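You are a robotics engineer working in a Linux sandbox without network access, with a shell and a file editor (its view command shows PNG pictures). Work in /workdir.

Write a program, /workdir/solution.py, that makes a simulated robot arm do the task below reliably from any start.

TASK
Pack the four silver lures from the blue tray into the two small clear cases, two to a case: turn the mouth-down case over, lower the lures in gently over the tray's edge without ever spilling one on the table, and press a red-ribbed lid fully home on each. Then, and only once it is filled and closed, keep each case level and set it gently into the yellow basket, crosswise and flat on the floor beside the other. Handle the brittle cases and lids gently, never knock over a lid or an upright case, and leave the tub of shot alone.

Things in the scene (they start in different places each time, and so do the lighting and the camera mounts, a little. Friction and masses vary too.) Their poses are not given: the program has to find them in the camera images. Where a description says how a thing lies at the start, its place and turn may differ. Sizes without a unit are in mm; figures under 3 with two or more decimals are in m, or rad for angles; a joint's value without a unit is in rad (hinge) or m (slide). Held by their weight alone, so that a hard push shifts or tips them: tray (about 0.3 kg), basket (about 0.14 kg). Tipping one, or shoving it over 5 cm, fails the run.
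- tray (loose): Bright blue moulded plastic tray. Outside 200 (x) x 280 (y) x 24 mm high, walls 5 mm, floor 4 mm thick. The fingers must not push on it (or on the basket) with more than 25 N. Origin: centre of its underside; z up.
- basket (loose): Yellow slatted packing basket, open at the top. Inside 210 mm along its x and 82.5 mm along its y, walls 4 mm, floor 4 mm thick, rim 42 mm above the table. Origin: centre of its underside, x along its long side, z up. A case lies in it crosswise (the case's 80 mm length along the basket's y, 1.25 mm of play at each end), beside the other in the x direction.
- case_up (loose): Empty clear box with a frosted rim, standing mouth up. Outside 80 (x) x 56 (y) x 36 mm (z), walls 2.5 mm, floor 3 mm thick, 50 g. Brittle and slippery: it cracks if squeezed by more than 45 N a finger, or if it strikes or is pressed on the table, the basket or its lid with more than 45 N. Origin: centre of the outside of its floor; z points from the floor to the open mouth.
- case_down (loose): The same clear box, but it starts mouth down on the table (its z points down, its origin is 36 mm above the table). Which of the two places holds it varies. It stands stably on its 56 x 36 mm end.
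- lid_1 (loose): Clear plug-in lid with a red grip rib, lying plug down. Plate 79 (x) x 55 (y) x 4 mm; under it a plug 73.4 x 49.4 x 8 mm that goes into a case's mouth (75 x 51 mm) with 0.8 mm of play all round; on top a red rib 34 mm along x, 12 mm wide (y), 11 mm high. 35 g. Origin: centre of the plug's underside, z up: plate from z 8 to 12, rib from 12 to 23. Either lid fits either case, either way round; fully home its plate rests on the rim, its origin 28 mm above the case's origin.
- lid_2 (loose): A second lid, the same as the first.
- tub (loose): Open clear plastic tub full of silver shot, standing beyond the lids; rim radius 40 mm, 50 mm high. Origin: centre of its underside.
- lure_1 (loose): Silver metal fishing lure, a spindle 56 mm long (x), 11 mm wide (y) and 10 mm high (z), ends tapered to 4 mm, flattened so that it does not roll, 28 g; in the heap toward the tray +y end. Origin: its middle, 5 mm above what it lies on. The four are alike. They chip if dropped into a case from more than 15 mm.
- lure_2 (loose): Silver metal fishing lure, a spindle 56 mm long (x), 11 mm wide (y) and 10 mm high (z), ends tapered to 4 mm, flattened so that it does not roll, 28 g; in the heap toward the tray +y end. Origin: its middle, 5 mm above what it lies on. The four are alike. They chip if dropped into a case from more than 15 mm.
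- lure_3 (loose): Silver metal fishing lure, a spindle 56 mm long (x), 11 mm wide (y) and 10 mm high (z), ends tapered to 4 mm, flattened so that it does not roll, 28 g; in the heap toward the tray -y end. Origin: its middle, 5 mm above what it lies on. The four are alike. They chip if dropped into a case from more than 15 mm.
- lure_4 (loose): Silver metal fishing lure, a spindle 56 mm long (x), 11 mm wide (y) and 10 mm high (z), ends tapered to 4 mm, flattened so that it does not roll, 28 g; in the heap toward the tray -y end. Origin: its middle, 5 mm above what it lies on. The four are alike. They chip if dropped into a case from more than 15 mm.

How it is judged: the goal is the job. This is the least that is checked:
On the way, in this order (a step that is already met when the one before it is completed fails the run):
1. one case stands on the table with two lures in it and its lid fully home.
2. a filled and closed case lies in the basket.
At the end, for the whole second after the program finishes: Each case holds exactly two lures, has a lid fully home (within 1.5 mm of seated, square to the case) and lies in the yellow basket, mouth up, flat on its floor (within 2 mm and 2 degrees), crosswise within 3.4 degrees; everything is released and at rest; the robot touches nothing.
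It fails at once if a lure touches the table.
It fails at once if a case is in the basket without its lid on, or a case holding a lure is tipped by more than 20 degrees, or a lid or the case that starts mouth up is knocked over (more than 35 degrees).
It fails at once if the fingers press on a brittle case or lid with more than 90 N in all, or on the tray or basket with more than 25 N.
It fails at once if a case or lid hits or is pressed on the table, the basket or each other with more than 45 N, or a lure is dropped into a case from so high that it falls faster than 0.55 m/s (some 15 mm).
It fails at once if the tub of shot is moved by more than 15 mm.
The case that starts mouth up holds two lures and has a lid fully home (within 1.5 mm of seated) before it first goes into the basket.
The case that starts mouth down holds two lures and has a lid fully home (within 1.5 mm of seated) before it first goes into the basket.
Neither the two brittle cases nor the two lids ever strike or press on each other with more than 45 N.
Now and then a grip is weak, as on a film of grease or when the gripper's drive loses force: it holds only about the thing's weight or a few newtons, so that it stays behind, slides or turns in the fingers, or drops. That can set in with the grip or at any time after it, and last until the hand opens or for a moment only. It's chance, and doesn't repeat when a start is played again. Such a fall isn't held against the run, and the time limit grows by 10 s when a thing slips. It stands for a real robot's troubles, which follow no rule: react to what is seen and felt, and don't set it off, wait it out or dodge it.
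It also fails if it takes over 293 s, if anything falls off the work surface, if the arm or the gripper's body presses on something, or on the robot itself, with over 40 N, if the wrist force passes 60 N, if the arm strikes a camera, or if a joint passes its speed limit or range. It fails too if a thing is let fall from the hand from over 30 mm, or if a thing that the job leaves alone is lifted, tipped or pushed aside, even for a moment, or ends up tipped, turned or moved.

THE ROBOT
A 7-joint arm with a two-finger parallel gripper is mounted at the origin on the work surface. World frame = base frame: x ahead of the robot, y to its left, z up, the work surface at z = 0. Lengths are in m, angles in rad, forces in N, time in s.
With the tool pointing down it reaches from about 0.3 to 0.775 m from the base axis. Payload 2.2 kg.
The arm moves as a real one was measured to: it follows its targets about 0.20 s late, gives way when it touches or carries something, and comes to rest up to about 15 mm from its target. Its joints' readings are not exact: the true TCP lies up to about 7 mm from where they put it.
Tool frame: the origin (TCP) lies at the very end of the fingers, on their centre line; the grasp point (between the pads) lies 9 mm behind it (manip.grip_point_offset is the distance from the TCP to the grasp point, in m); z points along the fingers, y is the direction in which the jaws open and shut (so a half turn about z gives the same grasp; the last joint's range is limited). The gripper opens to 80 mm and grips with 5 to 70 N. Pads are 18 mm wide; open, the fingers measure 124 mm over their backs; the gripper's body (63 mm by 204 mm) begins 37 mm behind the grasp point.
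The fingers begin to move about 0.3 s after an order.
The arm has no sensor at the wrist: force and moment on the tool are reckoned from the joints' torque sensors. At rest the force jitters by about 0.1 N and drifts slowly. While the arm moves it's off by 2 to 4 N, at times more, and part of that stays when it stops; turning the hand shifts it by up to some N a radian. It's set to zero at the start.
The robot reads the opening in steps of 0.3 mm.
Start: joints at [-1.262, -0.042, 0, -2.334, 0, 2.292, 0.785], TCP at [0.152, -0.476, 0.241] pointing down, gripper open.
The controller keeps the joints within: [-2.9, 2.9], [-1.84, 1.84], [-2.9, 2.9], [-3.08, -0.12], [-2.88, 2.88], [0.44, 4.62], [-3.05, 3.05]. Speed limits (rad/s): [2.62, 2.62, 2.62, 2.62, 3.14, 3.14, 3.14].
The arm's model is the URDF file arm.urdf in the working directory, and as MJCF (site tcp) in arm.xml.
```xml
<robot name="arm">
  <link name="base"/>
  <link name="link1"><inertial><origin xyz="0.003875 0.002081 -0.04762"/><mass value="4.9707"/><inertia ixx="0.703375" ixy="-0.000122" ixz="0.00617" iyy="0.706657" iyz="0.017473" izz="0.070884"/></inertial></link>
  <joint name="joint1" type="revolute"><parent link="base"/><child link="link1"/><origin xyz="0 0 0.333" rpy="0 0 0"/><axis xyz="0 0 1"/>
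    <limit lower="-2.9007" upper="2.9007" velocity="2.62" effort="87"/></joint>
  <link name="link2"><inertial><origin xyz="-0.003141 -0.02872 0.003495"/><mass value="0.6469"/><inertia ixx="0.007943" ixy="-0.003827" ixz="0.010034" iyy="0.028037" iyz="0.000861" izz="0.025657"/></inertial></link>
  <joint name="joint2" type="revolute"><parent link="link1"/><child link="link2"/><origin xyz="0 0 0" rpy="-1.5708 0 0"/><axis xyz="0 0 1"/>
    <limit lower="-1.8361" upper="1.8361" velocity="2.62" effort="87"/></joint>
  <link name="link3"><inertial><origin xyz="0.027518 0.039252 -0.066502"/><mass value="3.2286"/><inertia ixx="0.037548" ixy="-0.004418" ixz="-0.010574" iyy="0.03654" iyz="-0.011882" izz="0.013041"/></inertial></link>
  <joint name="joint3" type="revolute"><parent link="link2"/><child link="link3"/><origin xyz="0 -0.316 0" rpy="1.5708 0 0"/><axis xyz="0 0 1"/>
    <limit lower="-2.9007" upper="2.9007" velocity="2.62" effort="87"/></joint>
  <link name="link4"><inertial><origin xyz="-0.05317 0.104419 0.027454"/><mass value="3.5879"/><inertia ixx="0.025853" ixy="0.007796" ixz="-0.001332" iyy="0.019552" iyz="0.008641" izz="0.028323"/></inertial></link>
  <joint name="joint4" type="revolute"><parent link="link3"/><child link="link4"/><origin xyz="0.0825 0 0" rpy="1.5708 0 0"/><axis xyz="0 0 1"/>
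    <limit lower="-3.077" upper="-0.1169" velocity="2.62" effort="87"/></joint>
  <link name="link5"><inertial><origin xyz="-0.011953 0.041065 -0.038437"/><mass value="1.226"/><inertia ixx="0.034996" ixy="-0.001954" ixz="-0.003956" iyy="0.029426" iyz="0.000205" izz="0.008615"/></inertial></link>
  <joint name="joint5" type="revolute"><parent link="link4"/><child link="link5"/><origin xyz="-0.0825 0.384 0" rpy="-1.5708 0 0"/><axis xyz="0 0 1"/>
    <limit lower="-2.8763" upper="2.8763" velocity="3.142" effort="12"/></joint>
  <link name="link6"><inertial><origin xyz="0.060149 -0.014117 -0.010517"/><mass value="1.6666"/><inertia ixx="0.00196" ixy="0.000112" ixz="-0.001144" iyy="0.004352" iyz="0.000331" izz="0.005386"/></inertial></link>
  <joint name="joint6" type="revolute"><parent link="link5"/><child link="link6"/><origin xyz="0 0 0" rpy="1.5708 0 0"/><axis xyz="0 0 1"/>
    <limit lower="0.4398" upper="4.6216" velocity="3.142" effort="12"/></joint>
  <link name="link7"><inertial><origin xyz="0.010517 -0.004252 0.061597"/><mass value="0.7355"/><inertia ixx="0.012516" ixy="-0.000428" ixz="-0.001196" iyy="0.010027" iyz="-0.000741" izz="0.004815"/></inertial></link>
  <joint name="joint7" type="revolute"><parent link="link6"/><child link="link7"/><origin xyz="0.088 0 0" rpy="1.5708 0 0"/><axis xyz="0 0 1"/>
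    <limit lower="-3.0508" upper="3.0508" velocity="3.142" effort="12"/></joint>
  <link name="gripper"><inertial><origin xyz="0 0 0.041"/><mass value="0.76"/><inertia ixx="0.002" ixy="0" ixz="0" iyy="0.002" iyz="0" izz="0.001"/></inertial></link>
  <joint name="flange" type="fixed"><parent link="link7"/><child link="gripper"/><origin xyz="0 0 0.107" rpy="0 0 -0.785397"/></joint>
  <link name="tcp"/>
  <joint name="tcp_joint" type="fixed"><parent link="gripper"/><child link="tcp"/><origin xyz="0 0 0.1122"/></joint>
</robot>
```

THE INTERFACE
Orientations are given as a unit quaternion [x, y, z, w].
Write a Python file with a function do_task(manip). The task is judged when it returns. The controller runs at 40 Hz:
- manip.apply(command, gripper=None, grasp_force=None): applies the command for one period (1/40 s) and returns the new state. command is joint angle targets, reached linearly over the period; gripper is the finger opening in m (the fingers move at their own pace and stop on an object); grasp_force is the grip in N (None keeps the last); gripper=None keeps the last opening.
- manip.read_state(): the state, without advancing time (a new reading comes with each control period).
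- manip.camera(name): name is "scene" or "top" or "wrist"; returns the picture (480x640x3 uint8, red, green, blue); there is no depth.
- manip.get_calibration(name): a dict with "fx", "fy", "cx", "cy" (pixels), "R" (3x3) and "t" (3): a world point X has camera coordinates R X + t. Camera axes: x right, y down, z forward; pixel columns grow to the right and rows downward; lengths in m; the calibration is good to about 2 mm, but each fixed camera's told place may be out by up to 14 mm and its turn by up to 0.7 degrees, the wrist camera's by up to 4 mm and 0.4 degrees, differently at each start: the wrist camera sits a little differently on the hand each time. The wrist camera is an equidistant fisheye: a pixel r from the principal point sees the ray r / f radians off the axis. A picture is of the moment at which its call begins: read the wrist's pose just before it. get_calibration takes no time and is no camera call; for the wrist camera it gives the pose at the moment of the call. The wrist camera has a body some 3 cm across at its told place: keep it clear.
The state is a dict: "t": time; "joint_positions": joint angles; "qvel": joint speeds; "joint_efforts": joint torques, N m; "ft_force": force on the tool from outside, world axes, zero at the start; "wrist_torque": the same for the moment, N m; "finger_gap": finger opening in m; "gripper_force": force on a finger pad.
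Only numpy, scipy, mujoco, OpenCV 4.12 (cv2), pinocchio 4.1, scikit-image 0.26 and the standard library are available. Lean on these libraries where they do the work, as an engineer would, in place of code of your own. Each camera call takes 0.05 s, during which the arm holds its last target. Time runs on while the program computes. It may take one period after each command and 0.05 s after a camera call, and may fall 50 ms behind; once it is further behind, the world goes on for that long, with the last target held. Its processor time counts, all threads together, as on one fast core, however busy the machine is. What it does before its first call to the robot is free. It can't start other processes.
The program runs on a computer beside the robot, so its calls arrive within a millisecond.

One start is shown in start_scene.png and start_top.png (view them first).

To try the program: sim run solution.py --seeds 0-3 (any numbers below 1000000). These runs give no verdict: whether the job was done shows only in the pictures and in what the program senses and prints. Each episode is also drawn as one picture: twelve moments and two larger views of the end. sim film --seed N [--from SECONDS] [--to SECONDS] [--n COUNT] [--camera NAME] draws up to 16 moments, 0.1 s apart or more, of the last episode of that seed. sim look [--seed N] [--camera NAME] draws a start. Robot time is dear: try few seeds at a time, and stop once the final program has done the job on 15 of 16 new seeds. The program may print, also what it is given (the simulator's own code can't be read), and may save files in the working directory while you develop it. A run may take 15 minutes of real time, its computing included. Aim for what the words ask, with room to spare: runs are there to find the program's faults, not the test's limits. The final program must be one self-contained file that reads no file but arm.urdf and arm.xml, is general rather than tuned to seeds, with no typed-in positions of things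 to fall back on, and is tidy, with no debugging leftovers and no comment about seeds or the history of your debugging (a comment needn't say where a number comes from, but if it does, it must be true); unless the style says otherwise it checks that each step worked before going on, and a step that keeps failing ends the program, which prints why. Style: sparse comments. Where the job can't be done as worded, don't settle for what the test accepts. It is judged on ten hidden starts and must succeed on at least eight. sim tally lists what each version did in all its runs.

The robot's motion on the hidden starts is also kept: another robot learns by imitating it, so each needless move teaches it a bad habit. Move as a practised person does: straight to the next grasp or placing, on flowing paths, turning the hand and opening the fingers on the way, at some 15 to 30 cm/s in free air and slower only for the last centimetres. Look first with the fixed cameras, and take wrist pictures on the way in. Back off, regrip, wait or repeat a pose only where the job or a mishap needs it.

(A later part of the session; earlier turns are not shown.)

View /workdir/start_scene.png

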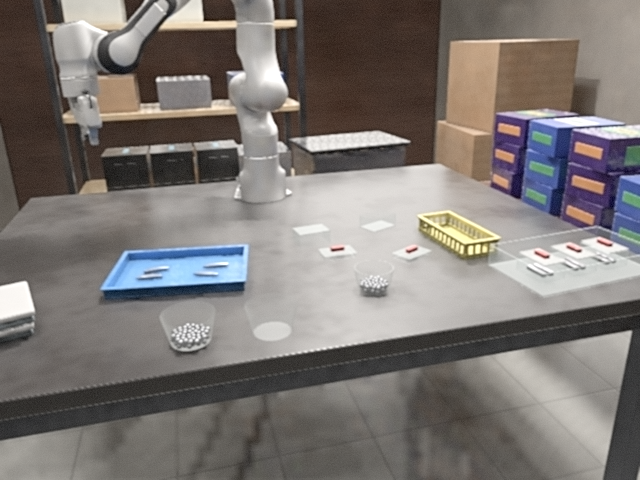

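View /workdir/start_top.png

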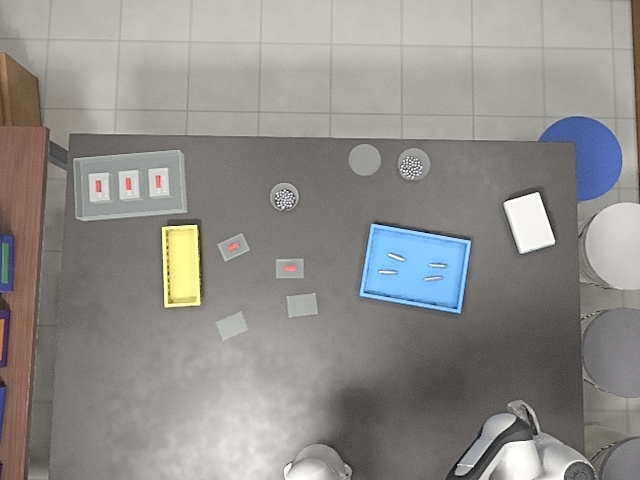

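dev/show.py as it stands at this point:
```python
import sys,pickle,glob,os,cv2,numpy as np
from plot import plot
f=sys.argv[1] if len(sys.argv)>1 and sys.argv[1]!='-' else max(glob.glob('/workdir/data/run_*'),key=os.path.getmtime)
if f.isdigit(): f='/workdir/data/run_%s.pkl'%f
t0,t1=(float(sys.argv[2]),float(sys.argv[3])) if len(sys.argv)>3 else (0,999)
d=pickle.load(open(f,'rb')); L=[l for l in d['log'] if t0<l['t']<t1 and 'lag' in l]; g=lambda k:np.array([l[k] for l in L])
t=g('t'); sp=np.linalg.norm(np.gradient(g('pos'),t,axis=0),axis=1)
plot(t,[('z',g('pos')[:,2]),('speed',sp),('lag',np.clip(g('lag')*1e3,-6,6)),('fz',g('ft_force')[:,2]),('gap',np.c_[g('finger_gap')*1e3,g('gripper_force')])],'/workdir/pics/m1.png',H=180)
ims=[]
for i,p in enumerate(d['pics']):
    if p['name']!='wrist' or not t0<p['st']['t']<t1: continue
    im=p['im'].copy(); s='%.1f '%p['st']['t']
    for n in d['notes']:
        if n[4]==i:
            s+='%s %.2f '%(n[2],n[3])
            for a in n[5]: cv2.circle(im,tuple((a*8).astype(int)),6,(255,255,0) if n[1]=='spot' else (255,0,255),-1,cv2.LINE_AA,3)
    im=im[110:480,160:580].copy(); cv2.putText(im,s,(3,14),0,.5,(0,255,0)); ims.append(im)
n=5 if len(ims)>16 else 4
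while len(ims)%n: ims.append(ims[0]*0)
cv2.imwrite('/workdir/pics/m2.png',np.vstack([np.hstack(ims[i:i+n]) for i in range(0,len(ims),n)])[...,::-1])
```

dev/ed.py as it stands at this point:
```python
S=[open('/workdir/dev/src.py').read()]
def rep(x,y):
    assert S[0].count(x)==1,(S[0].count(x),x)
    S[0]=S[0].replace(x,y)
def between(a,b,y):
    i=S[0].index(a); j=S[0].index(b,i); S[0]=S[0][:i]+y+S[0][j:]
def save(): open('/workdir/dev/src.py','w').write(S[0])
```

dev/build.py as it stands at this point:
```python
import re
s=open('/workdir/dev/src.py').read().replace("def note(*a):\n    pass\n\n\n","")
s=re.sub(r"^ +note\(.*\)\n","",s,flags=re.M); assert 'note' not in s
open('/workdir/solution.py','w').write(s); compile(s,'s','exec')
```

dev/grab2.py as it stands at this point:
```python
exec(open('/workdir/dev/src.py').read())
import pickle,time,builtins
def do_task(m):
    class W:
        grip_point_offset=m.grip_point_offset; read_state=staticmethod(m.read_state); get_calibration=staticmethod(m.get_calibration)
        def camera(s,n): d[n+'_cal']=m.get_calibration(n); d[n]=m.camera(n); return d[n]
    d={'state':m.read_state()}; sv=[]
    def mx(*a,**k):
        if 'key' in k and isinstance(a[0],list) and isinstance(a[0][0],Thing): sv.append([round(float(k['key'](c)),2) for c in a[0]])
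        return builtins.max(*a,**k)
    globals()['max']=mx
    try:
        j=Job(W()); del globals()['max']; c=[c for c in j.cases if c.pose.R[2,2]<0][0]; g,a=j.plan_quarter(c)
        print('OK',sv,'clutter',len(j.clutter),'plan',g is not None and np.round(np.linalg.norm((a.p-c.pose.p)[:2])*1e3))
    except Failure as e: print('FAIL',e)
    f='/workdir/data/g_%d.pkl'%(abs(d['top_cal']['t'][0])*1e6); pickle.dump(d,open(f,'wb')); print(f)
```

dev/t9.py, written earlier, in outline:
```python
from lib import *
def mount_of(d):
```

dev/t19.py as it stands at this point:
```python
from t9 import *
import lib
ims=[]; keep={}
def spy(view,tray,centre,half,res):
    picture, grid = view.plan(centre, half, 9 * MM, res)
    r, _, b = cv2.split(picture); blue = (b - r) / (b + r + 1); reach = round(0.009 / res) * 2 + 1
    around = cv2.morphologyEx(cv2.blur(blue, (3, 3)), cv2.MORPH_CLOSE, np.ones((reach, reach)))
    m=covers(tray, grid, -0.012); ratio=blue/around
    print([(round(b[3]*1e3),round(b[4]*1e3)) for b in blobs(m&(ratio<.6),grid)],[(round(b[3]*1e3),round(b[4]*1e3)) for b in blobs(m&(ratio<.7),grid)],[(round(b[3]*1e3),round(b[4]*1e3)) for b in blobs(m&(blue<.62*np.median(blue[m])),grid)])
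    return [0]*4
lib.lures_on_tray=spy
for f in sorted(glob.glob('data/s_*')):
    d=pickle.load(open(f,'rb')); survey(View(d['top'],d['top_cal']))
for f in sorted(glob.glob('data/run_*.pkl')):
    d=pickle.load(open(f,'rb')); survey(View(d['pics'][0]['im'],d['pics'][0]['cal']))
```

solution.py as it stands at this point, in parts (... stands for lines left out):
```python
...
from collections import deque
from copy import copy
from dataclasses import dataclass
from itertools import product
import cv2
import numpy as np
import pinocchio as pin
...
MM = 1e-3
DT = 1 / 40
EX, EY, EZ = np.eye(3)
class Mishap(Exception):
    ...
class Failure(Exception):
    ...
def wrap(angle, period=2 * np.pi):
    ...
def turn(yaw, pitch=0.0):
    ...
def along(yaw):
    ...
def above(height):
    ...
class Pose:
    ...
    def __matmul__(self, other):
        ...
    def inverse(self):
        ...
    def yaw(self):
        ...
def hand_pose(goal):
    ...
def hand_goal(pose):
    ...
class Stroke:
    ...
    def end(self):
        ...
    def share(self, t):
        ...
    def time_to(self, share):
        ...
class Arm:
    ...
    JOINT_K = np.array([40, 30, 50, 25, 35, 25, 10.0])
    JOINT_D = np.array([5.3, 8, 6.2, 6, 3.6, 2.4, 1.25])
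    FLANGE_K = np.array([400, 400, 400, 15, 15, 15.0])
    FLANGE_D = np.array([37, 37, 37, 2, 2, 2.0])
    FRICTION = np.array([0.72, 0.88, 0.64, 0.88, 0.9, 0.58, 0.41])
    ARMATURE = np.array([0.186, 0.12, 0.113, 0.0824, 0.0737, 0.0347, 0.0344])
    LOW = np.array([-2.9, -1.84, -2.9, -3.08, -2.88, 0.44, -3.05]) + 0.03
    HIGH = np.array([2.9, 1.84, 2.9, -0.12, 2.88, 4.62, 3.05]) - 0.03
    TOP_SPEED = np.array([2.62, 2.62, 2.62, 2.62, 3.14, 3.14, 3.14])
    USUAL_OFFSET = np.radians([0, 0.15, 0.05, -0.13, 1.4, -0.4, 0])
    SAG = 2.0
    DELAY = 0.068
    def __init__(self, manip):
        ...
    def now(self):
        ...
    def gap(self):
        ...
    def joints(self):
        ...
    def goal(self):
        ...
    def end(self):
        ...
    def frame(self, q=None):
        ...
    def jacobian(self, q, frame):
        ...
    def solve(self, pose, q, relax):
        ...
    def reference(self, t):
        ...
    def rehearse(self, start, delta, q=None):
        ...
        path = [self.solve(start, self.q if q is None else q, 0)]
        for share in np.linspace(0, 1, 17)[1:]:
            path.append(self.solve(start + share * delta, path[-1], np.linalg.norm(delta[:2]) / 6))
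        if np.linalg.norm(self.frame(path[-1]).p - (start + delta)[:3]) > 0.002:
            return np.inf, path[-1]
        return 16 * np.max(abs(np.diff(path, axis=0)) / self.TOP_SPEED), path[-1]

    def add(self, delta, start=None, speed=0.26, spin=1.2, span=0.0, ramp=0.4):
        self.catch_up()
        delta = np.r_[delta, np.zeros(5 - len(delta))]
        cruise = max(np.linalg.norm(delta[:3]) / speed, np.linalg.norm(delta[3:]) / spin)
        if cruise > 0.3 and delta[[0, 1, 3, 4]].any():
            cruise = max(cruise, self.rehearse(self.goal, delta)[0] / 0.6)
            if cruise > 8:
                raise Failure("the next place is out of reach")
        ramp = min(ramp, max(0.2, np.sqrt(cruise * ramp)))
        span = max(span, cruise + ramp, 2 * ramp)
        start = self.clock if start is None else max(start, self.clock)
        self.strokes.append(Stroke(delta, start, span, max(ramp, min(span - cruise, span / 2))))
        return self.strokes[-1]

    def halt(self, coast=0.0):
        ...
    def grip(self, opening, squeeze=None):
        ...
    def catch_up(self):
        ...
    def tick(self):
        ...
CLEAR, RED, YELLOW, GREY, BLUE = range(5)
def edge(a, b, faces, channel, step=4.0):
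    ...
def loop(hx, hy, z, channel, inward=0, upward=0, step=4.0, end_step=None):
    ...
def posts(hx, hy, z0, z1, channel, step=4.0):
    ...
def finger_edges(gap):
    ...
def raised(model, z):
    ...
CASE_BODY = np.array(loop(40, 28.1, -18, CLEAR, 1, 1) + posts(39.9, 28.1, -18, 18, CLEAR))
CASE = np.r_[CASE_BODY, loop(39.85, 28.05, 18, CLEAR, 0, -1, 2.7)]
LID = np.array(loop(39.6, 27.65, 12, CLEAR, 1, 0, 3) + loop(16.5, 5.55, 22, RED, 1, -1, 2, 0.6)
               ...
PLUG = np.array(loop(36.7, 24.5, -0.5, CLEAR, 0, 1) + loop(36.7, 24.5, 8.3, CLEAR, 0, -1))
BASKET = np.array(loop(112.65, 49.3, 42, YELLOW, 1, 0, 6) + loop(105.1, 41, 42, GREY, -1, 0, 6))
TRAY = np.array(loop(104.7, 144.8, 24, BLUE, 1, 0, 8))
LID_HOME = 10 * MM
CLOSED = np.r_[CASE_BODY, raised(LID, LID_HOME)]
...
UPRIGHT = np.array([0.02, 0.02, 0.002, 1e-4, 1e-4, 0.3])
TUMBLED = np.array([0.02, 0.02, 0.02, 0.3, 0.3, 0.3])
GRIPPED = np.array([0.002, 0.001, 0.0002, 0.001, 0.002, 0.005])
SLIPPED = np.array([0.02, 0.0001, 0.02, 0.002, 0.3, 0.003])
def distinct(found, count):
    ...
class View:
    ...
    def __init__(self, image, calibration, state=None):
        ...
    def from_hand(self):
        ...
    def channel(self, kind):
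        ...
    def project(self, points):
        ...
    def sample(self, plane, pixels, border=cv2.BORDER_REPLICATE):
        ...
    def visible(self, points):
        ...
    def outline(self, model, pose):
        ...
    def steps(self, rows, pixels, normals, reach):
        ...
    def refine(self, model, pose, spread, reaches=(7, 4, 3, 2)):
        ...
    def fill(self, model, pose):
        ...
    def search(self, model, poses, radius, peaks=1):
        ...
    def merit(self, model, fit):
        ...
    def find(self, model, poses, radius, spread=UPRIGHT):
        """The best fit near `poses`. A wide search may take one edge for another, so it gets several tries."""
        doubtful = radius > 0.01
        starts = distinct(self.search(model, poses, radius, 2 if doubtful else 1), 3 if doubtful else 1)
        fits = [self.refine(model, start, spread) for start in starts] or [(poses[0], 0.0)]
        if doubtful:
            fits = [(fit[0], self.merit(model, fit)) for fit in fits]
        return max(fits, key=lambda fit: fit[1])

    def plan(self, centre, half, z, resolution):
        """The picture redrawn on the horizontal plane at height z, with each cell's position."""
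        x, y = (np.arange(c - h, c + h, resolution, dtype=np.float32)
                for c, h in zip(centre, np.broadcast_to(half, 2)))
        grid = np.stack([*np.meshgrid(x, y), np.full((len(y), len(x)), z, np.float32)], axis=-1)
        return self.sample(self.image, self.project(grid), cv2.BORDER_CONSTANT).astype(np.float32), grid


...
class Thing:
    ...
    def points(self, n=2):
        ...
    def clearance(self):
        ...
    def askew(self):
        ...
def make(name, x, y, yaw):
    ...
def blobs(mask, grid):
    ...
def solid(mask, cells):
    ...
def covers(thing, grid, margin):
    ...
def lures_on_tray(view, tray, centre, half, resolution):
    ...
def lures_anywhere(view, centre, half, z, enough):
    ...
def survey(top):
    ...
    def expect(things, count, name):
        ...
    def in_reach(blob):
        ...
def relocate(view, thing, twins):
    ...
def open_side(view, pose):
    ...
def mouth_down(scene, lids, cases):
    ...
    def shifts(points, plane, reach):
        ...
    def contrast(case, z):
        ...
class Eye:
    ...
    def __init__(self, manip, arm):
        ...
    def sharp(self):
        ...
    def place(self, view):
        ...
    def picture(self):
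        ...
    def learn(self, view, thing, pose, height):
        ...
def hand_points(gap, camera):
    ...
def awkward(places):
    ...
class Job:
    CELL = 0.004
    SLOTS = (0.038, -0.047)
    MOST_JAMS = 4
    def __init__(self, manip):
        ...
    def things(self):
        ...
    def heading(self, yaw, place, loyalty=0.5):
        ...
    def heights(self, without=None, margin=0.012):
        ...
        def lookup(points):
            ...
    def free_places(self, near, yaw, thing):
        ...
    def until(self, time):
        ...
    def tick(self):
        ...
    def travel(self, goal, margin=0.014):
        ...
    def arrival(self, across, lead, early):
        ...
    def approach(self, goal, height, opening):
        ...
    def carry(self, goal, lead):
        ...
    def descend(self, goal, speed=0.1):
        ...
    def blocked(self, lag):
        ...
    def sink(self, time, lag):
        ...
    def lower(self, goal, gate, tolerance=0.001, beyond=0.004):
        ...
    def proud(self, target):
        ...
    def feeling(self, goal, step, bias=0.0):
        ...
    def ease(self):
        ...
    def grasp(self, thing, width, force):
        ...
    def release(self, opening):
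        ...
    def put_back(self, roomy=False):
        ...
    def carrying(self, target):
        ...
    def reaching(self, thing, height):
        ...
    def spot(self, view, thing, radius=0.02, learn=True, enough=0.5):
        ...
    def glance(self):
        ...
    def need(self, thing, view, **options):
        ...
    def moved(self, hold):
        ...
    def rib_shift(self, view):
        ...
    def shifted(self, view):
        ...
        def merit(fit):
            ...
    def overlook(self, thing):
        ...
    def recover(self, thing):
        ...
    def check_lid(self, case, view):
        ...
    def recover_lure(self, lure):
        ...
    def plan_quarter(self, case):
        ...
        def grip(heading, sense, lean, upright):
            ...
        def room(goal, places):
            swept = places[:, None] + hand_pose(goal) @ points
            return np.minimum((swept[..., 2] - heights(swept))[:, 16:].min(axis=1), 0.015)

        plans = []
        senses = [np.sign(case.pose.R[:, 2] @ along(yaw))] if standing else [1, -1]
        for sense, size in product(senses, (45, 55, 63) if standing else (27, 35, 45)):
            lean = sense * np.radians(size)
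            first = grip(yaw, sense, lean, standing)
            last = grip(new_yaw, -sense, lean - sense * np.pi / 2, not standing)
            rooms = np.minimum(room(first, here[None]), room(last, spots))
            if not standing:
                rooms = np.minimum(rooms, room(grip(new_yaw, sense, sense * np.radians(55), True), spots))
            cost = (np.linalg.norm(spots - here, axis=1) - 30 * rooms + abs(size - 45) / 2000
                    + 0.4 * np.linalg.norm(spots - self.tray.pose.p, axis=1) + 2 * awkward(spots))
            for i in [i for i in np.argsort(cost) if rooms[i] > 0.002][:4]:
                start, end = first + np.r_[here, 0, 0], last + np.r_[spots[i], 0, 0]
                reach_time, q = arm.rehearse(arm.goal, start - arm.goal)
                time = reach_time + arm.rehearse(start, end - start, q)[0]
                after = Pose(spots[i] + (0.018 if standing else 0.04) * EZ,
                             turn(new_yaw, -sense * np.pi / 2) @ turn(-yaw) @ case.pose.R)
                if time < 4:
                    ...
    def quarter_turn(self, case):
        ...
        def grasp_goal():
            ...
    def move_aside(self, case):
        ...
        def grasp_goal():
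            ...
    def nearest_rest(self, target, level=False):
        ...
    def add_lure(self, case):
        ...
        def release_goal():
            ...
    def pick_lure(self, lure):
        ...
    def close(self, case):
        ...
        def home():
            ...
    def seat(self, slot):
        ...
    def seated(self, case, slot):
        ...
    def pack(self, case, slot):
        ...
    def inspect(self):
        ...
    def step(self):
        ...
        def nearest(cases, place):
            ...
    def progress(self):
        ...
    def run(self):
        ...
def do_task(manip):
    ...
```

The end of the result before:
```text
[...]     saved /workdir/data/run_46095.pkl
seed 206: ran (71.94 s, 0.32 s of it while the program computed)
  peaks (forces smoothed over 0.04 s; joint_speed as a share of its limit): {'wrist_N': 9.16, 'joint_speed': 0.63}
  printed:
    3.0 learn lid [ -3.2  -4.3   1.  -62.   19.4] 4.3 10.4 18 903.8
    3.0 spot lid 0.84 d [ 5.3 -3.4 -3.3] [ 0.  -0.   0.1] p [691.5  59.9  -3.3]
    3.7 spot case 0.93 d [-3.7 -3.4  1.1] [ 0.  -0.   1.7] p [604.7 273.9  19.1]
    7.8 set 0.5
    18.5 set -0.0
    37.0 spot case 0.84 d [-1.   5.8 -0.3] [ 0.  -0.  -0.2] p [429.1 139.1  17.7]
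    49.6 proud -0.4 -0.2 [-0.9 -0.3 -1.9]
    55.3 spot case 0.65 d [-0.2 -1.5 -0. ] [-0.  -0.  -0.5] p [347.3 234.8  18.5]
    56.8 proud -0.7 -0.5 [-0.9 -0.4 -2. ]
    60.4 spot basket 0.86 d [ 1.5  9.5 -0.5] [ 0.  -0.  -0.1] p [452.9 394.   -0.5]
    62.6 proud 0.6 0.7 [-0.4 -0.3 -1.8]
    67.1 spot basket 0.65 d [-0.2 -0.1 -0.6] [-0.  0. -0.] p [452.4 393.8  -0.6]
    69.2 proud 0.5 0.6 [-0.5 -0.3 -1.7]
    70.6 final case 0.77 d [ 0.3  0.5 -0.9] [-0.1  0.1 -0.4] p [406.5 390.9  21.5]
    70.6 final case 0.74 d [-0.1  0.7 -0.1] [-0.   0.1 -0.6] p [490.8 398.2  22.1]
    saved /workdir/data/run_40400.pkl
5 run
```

```bash
cd /workdir; python3 dev/show.py 48648 1 7; cp pics/m2.png pics/m0.png; python3 dev/show.py 40400 3 20; sim film --seed 206 --from 4 --to 19 --n 16
```

View /workdir/pics/m0.png

View /workdir/pics/part_0_206.png

```text
picture: /workdir/pics/part_1_206.png
```

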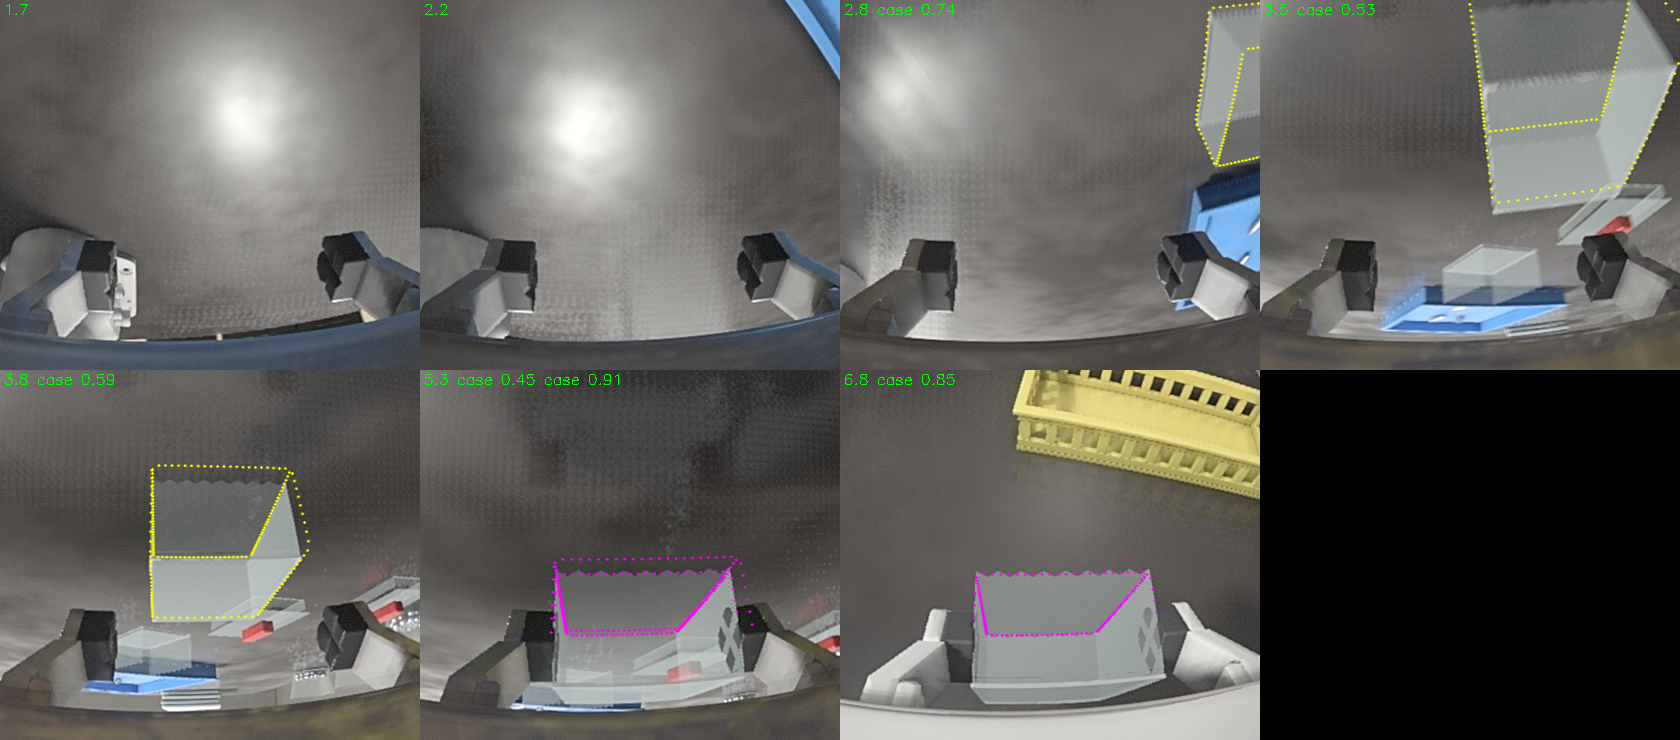

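```text
The path /workdir/pics/part_0_206.png does not exist. Please provide a valid path.
```

View /workdir/pics/part_1_206.png

View /workdir/pics/m1.png

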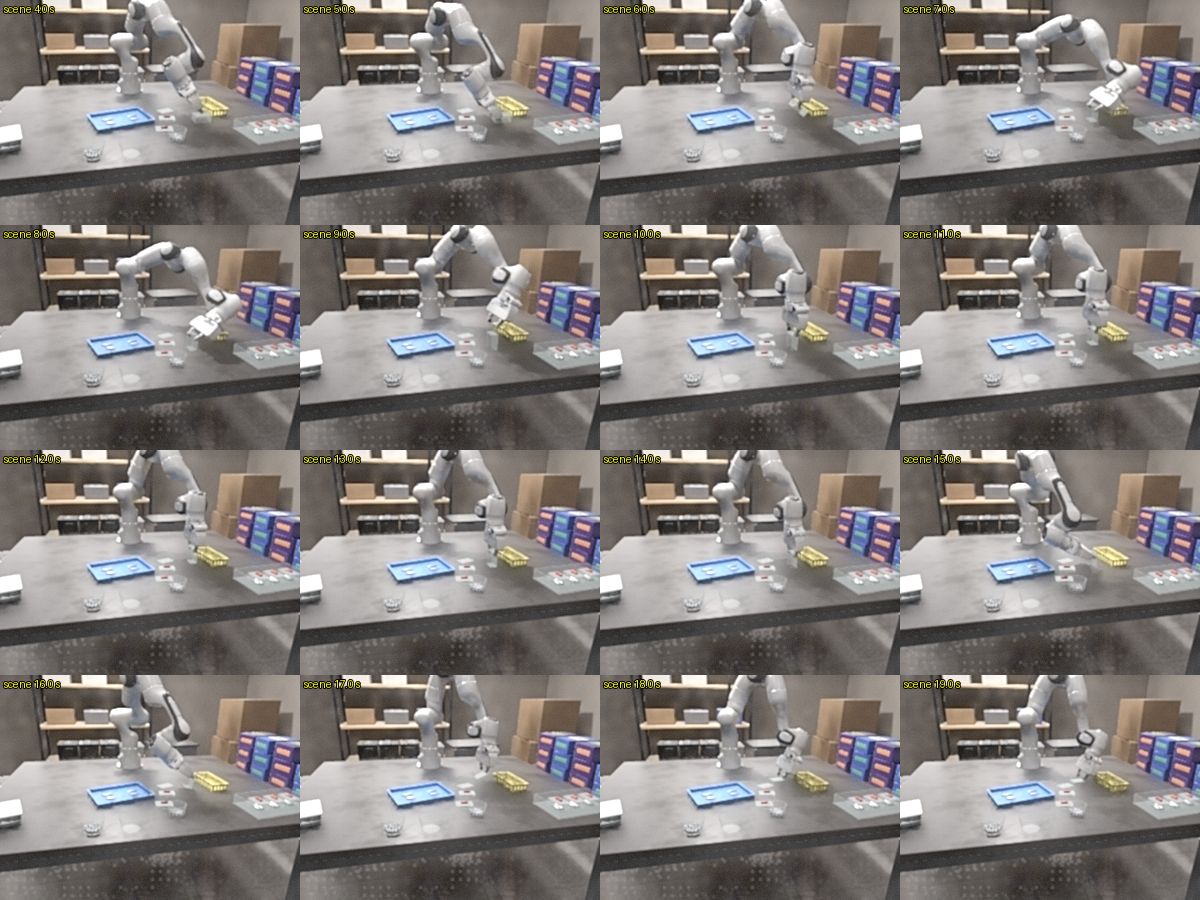

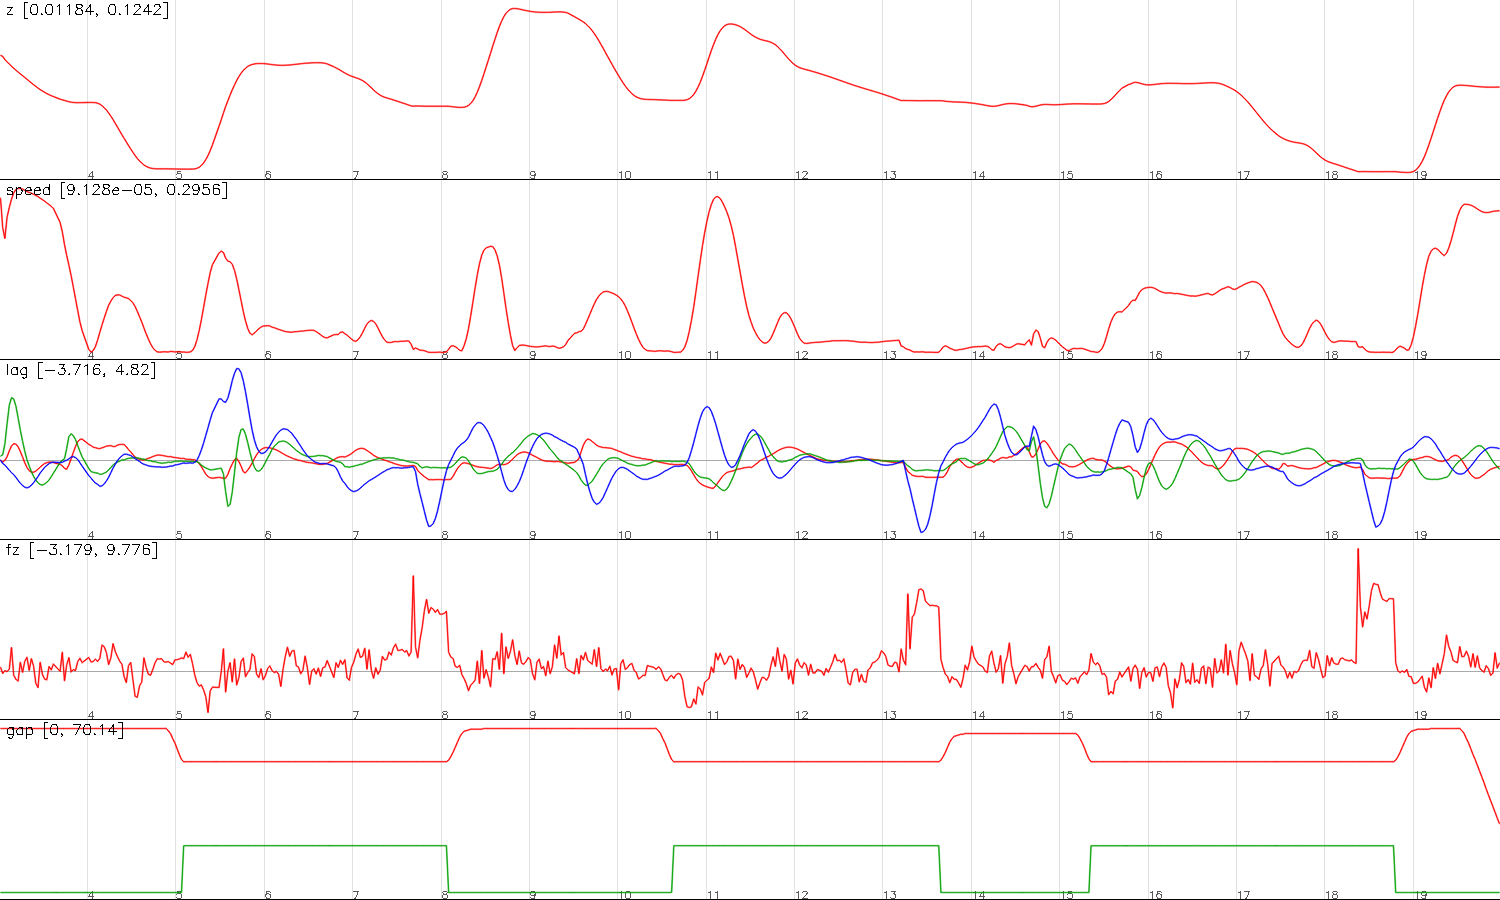

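```bash
cd /workdir/dev; python3 - <<'E'
from ed import *
between("        doubtful = radius > 0.01","    def plan(self","""        if radius <= 0.01:
            fits = [self.refine(model, start, spread) for start in distinct(self.search(model, poses, radius), 1)]
            return fits[0] if fits else (poses[0], 0.0)
        best = poses[0], 0.0
        for _ in range(2):
            for start in distinct(self.search(model, poses, radius, peaks=2), 3):
                fit = self.refine(model, start, spread)
                best = max(best, (fit[0], self.merit(model, fit)), key=lambda fit: fit[1])
            if best[1] > 0.72:
                break
            poses = [Pose(best[0].p + step * along(best[0].yaw), best[0].R) for step in (-0.011, 0.011)]
            radius = 0.007
        return best

""")
rep("""            if not standing:
                rooms = np.minimum(rooms, room(grip(new_yaw, sense, sense * np.radians(55), True), spots))
""","""            regrip = last if standing else grip(new_yaw, sense, sense * np.radians(55), True)
            rooms = np.minimum(rooms, room(regrip, spots))
""")
rep("""                start, end = first + np.r_[here, 0, 0], last + np.r_[spots[i], 0, 0]
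                reach_time, q = arm.rehearse(arm.goal, start - arm.goal)
                time = reach_time + arm.rehearse(start, end - start, q)[0]
""","""                start = first + np.r_[here, 0, 0]
                time = arm.least_time([start, *(goal + np.r_[spots[i], 0, 0] for goal in (last, regrip))])
""")
rep("if time < 4:","if time < 5:")
rep("""    def add(self, delta""","""    def least_time(self, goals):
        total, start, q = 0.0, self.goal, self.q
        for goal in goals:
            time, q = self.rehearse(start, goal - start, q)
            total, start = total + (time if time < 4 else np.inf), goal
        return total

    def add(self, delta""")
rep("if time < 5:","if time < 6:")
save()
E
cat > t26.py <<'E'
exec(open('t21.py').read().split('for f in')[0])
d=pickle.load(open('data/run_48648.pkl','rb')); w=d['pics'][2]; v=View(w['im'],w['cal'],w['st']); hand=Pose(*base.fk(w['st']['joint_positions'])); told=hand.inverse@v.camera; v.camera=told; mt=find_pads(v,.08).inverse@told
for t in (3.5,3.8):
    w=min(d['pics'],key=lambda p:abs(p['st']['t']-t)); v=wv(w['im'],w['cal'],dict(w['st'],joint_positions=w['st']['joint_positions']+Arm.USUAL_OFFSET),mt)
    t0=time.process_time(); q,s=v.find(CASE,[P(.470,.2756,.018,v.hand.yaw+a,np.pi) for a in (0,.06,-.06)],.028,UPRIGHT*[1,1,3,1,1,1]); print(q.p*1e3,s,time.process_time()-t0)
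D=[]
for f in sorted(glob.glob('data/run_*')):
    r=pickle.load(open(f,'rb')); dd={'state':r['pics'][2]['st']}
    for p in r['pics'][:3]: dd[p['name']]=p['im']; dd[p['name']+'_cal']=p['cal']
    D.append((f,dd))
D+=[(f,pickle.load(open(f,'rb'))) for f in sorted(glob.glob('data/g_*'))]
for f,d in D:
    j=Job(M(d)); c=[c for c in j.cases if c.pose.R[2,2]<0][0]; out=[np.round(c.pose.p[:2]*1e3)]
    for k in range(2):
        t0=time.process_time(); g,af=j.plan_quarter(c); dt=time.process_time()-t0
        if g is None: out.append('NONE'); break
        h=hand_goal(c.pose@g); h[3]=j.heading(h[3],h); q=j.arm.rehearse(j.arm.goal,h-j.arm.goal)[1]; e=hand_goal(af@g); e[3]=j.heading(e[3],e); tt,q=j.arm.rehearse(h,e-h,q)
        j.arm.base=e; j.arm.q=q; c.pose=af; out+=[np.round(af.p[:2]*1e3),round(float(tt),1),int(dt*1e3)]
    if 'NONE' in map(str,out) or '40400' in f or out[3]>90: print(f[5:15],*out)
E
python3 t26.py
```

```text
[477.07 254.35  18.66] 0.8740769778139326 0.08515613500000008
[477.47 251.57  17.5 ] 0.8524092165072672 0.059520130999999976
run_40400. [599. 278.] [619. 218.] 0.6 39 [619. 218.] 0.5 25
g_1045.pkl [401. 223.] [401. 223.] 0.7 126 [401. 223.] 0.6 46
```

```bash
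cd /workdir/dev; python3 - <<'E'
from ed import *
rep("if best[1] > 0.72:","if best[1] > 0.72 or model is not CASE:")
save()
E
cd ..; python3 dev/build.py; sim run solution.py --seeds 300-305 | cut -c1-170 | head -60
```

```text
seed 300: ran (65.73 s, 0.26 s of it while the program computed)
  peaks (forces smoothed over 0.04 s; joint_speed as a share of its limit): {'wrist_N': 7.29, 'joint_speed': 0.73}
seed 301: ran (48.33 s, 2.01 s of it while the program computed)
  peaks (forces smoothed over 0.04 s; joint_speed as a share of its limit): {'wrist_N': 15.01, 'joint_speed': 0.4}
  printed:
    5.2 s: cannot tell how the case sits in the fingers
    15.0 s: the lure would not go down into the case
    16.1 s: the lure would not go down into the case
    25.6 s: the lure would not go down into the case
    26.7 s: the lure would not go down into the case
    31.3 s: cannot find the lure
    36.6 s: the lure would not go down into the case
    37.7 s: the lure would not go down into the case
    47.0 s: the lure would not go down into the case
    Stopped: the same step keeps failing: the lure would not go down into the case
seed 302: ran (69.52 s, 0.29 s of it while the program computed)
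  peaks (forces smoothed over 0.04 s; joint_speed as a share of its limit): {'wrist_N': 7.95, 'joint_speed': 0.63}
seed 303: ran (68.25 s, 0.25 s of it while the program computed)
  peaks (forces smoothed over 0.04 s; joint_speed as a share of its limit): {'wrist_N': 8.28, 'joint_speed': 0.63}
seed 304: ran (69.22 s, 1.52 s of it while the program computed)
  peaks (forces smoothed over 0.04 s; joint_speed as a share of its limit): {'wrist_N': 8.91, 'joint_speed': 0.51}
  printed:
    15.3 s: the case did not come down flat
    29.5 s: the lure slipped out of the fingers
seed 305: ran (1.45 s)
  peaks (forces smoothed over 0.04 s; joint_speed as a share of its limit): {'wrist_N': 0.05, 'joint_speed': 0.0}
  printed:
    Stopped: the wrist camera does not show the finger pads
seed 300 drawn, picture: /workdir/pics/film_99_300.png
seed 301 drawn, picture: /workdir/pics/film_99_301.png
seed 302 drawn, picture: /workdir/pics/film_99_302.png
seed 303 drawn, picture: /workdir/pics/film_99_303.png
seed 304 drawn, picture: /workdir/pics/film_99_304.png
6 run
```

```bash
cd /workdir; sim film --seed 301 --from 3 --to 16 --n 16 --camera wrist; sim run dev/grab2.py --seeds 305,301 | cut -c1-150 | tail -14; sim film --seed 304 --from 27 --to 33 --n 12 --camera wrist
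```

```text
picture: /workdir/pics/part_2_301.png
seed 305: ran (1.45 s)
  peaks (forces smoothed over 0.04 s; joint_speed as a share of its limit): {'wrist_N': 0.05, 'joint_speed': 0.0}
  printed:
    FAIL the wrist camera does not show the finger pads
    /workdir/data/g_13181.pkl
seed 301: ran (1.62 s, 0.17 s of it while the program computed)
  peaks (forces smoothed over 0.04 s; joint_speed as a share of its limit): {'wrist_N': 0.05, 'joint_speed': 0.0}
  printed:
    OK [[-0.57, 0.74]] clutter 3 plan 20.0
    /workdir/data/g_2406.pkl
2 run
picture: /workdir/pics/part_3_304.png
```

View /workdir/pics/part_2_301.png

View /workdir/pics/part_3_304.png

```bash
cd /workdir/dev; cat > t27.py <<'E'
from t9 import *
ims=[]
for f in ('13181','2406'):
    d=pickle.load(open('data/g_%s.pkl'%f,'rb')); st=d['state']; cal=d['wrist_cal']
    v=View(d['wrist'],cal,st); v.camera=Pose(*base.fk(st['joint_positions'])).inverse@v.camera; M=finger_edges(.08)
    fits=[v.find(M,[Pose(z*MM*EZ,np.eye(3))],.008,np.array([0.005, 0.005, 0.005, 0.002, 0.002, 0.005])) for z in (-4,-2,0,2,4)]
    sc=[np.mean(np.sqrt(np.maximum(0,v.steps(*v.outline(M,q),0)))) for q,s in fits]
    for (q,s),c in zip(fits,sc): print(f,q.p*1e3,round(s,2),round(c,2))
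    q=fits[int(np.argmax(sc))][0]
    for b in ((165,325,275,435),(480,310,590,420)): ims.append(draw(v,[(M,q)],b,4))
sheet(ims,4)
E
python3 t27.py
```

View /workdir/pics/m0.png

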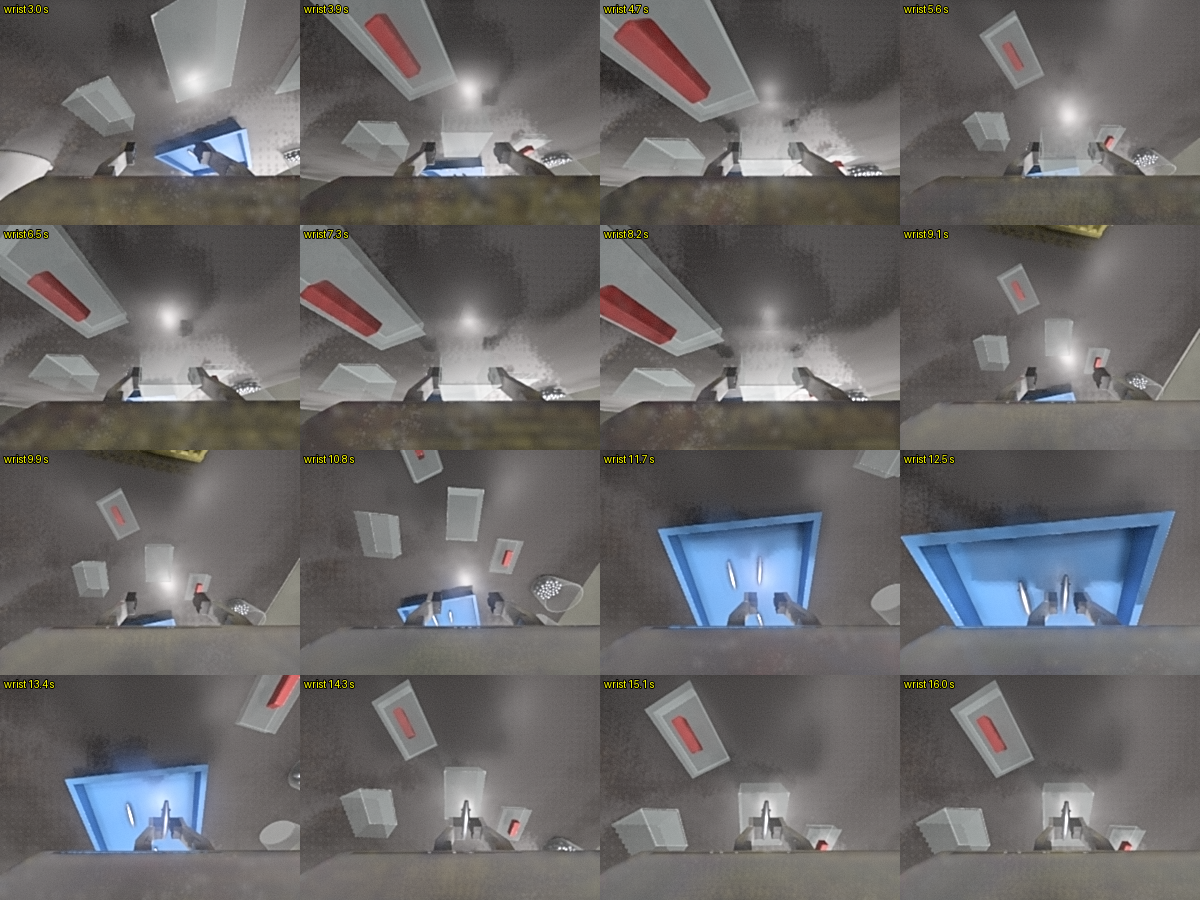

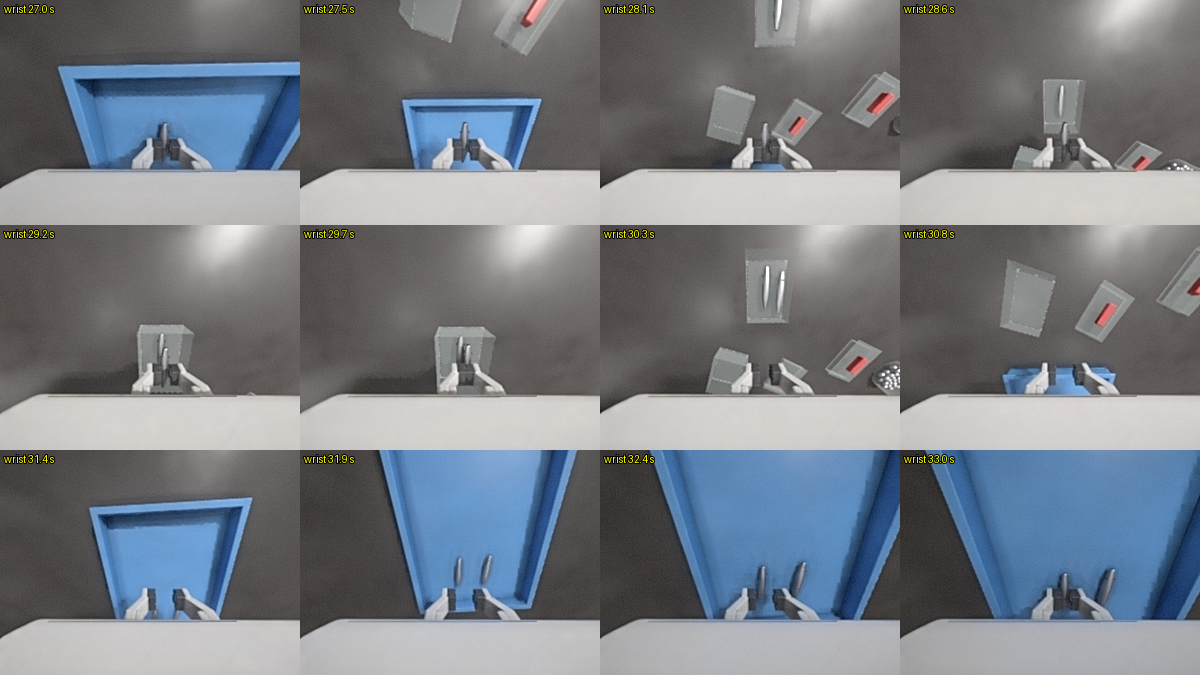

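```text
13181 [ 0.67  1.07 -0.22] 0.52 4.29
13181 [ 0.67  1.07 -0.04] 0.52 4.43
13181 [0.66 1.07 0.15] 0.52 4.57
13181 [0.65 1.07 0.35] 0.53 4.67
13181 [0.65 1.08 0.52] 0.54 4.74
2406 [-1.58 -0.74  0.15] 0.77 5.72
2406 [-1.59 -0.74  0.19] 0.77 5.72
2406 [-1.59 -0.74  0.21] 0.77 5.73
2406 [-1.61 -0.75  0.25] 0.77 5.74
2406 [-1.62 -0.75  0.29] 0.77 5.74
```

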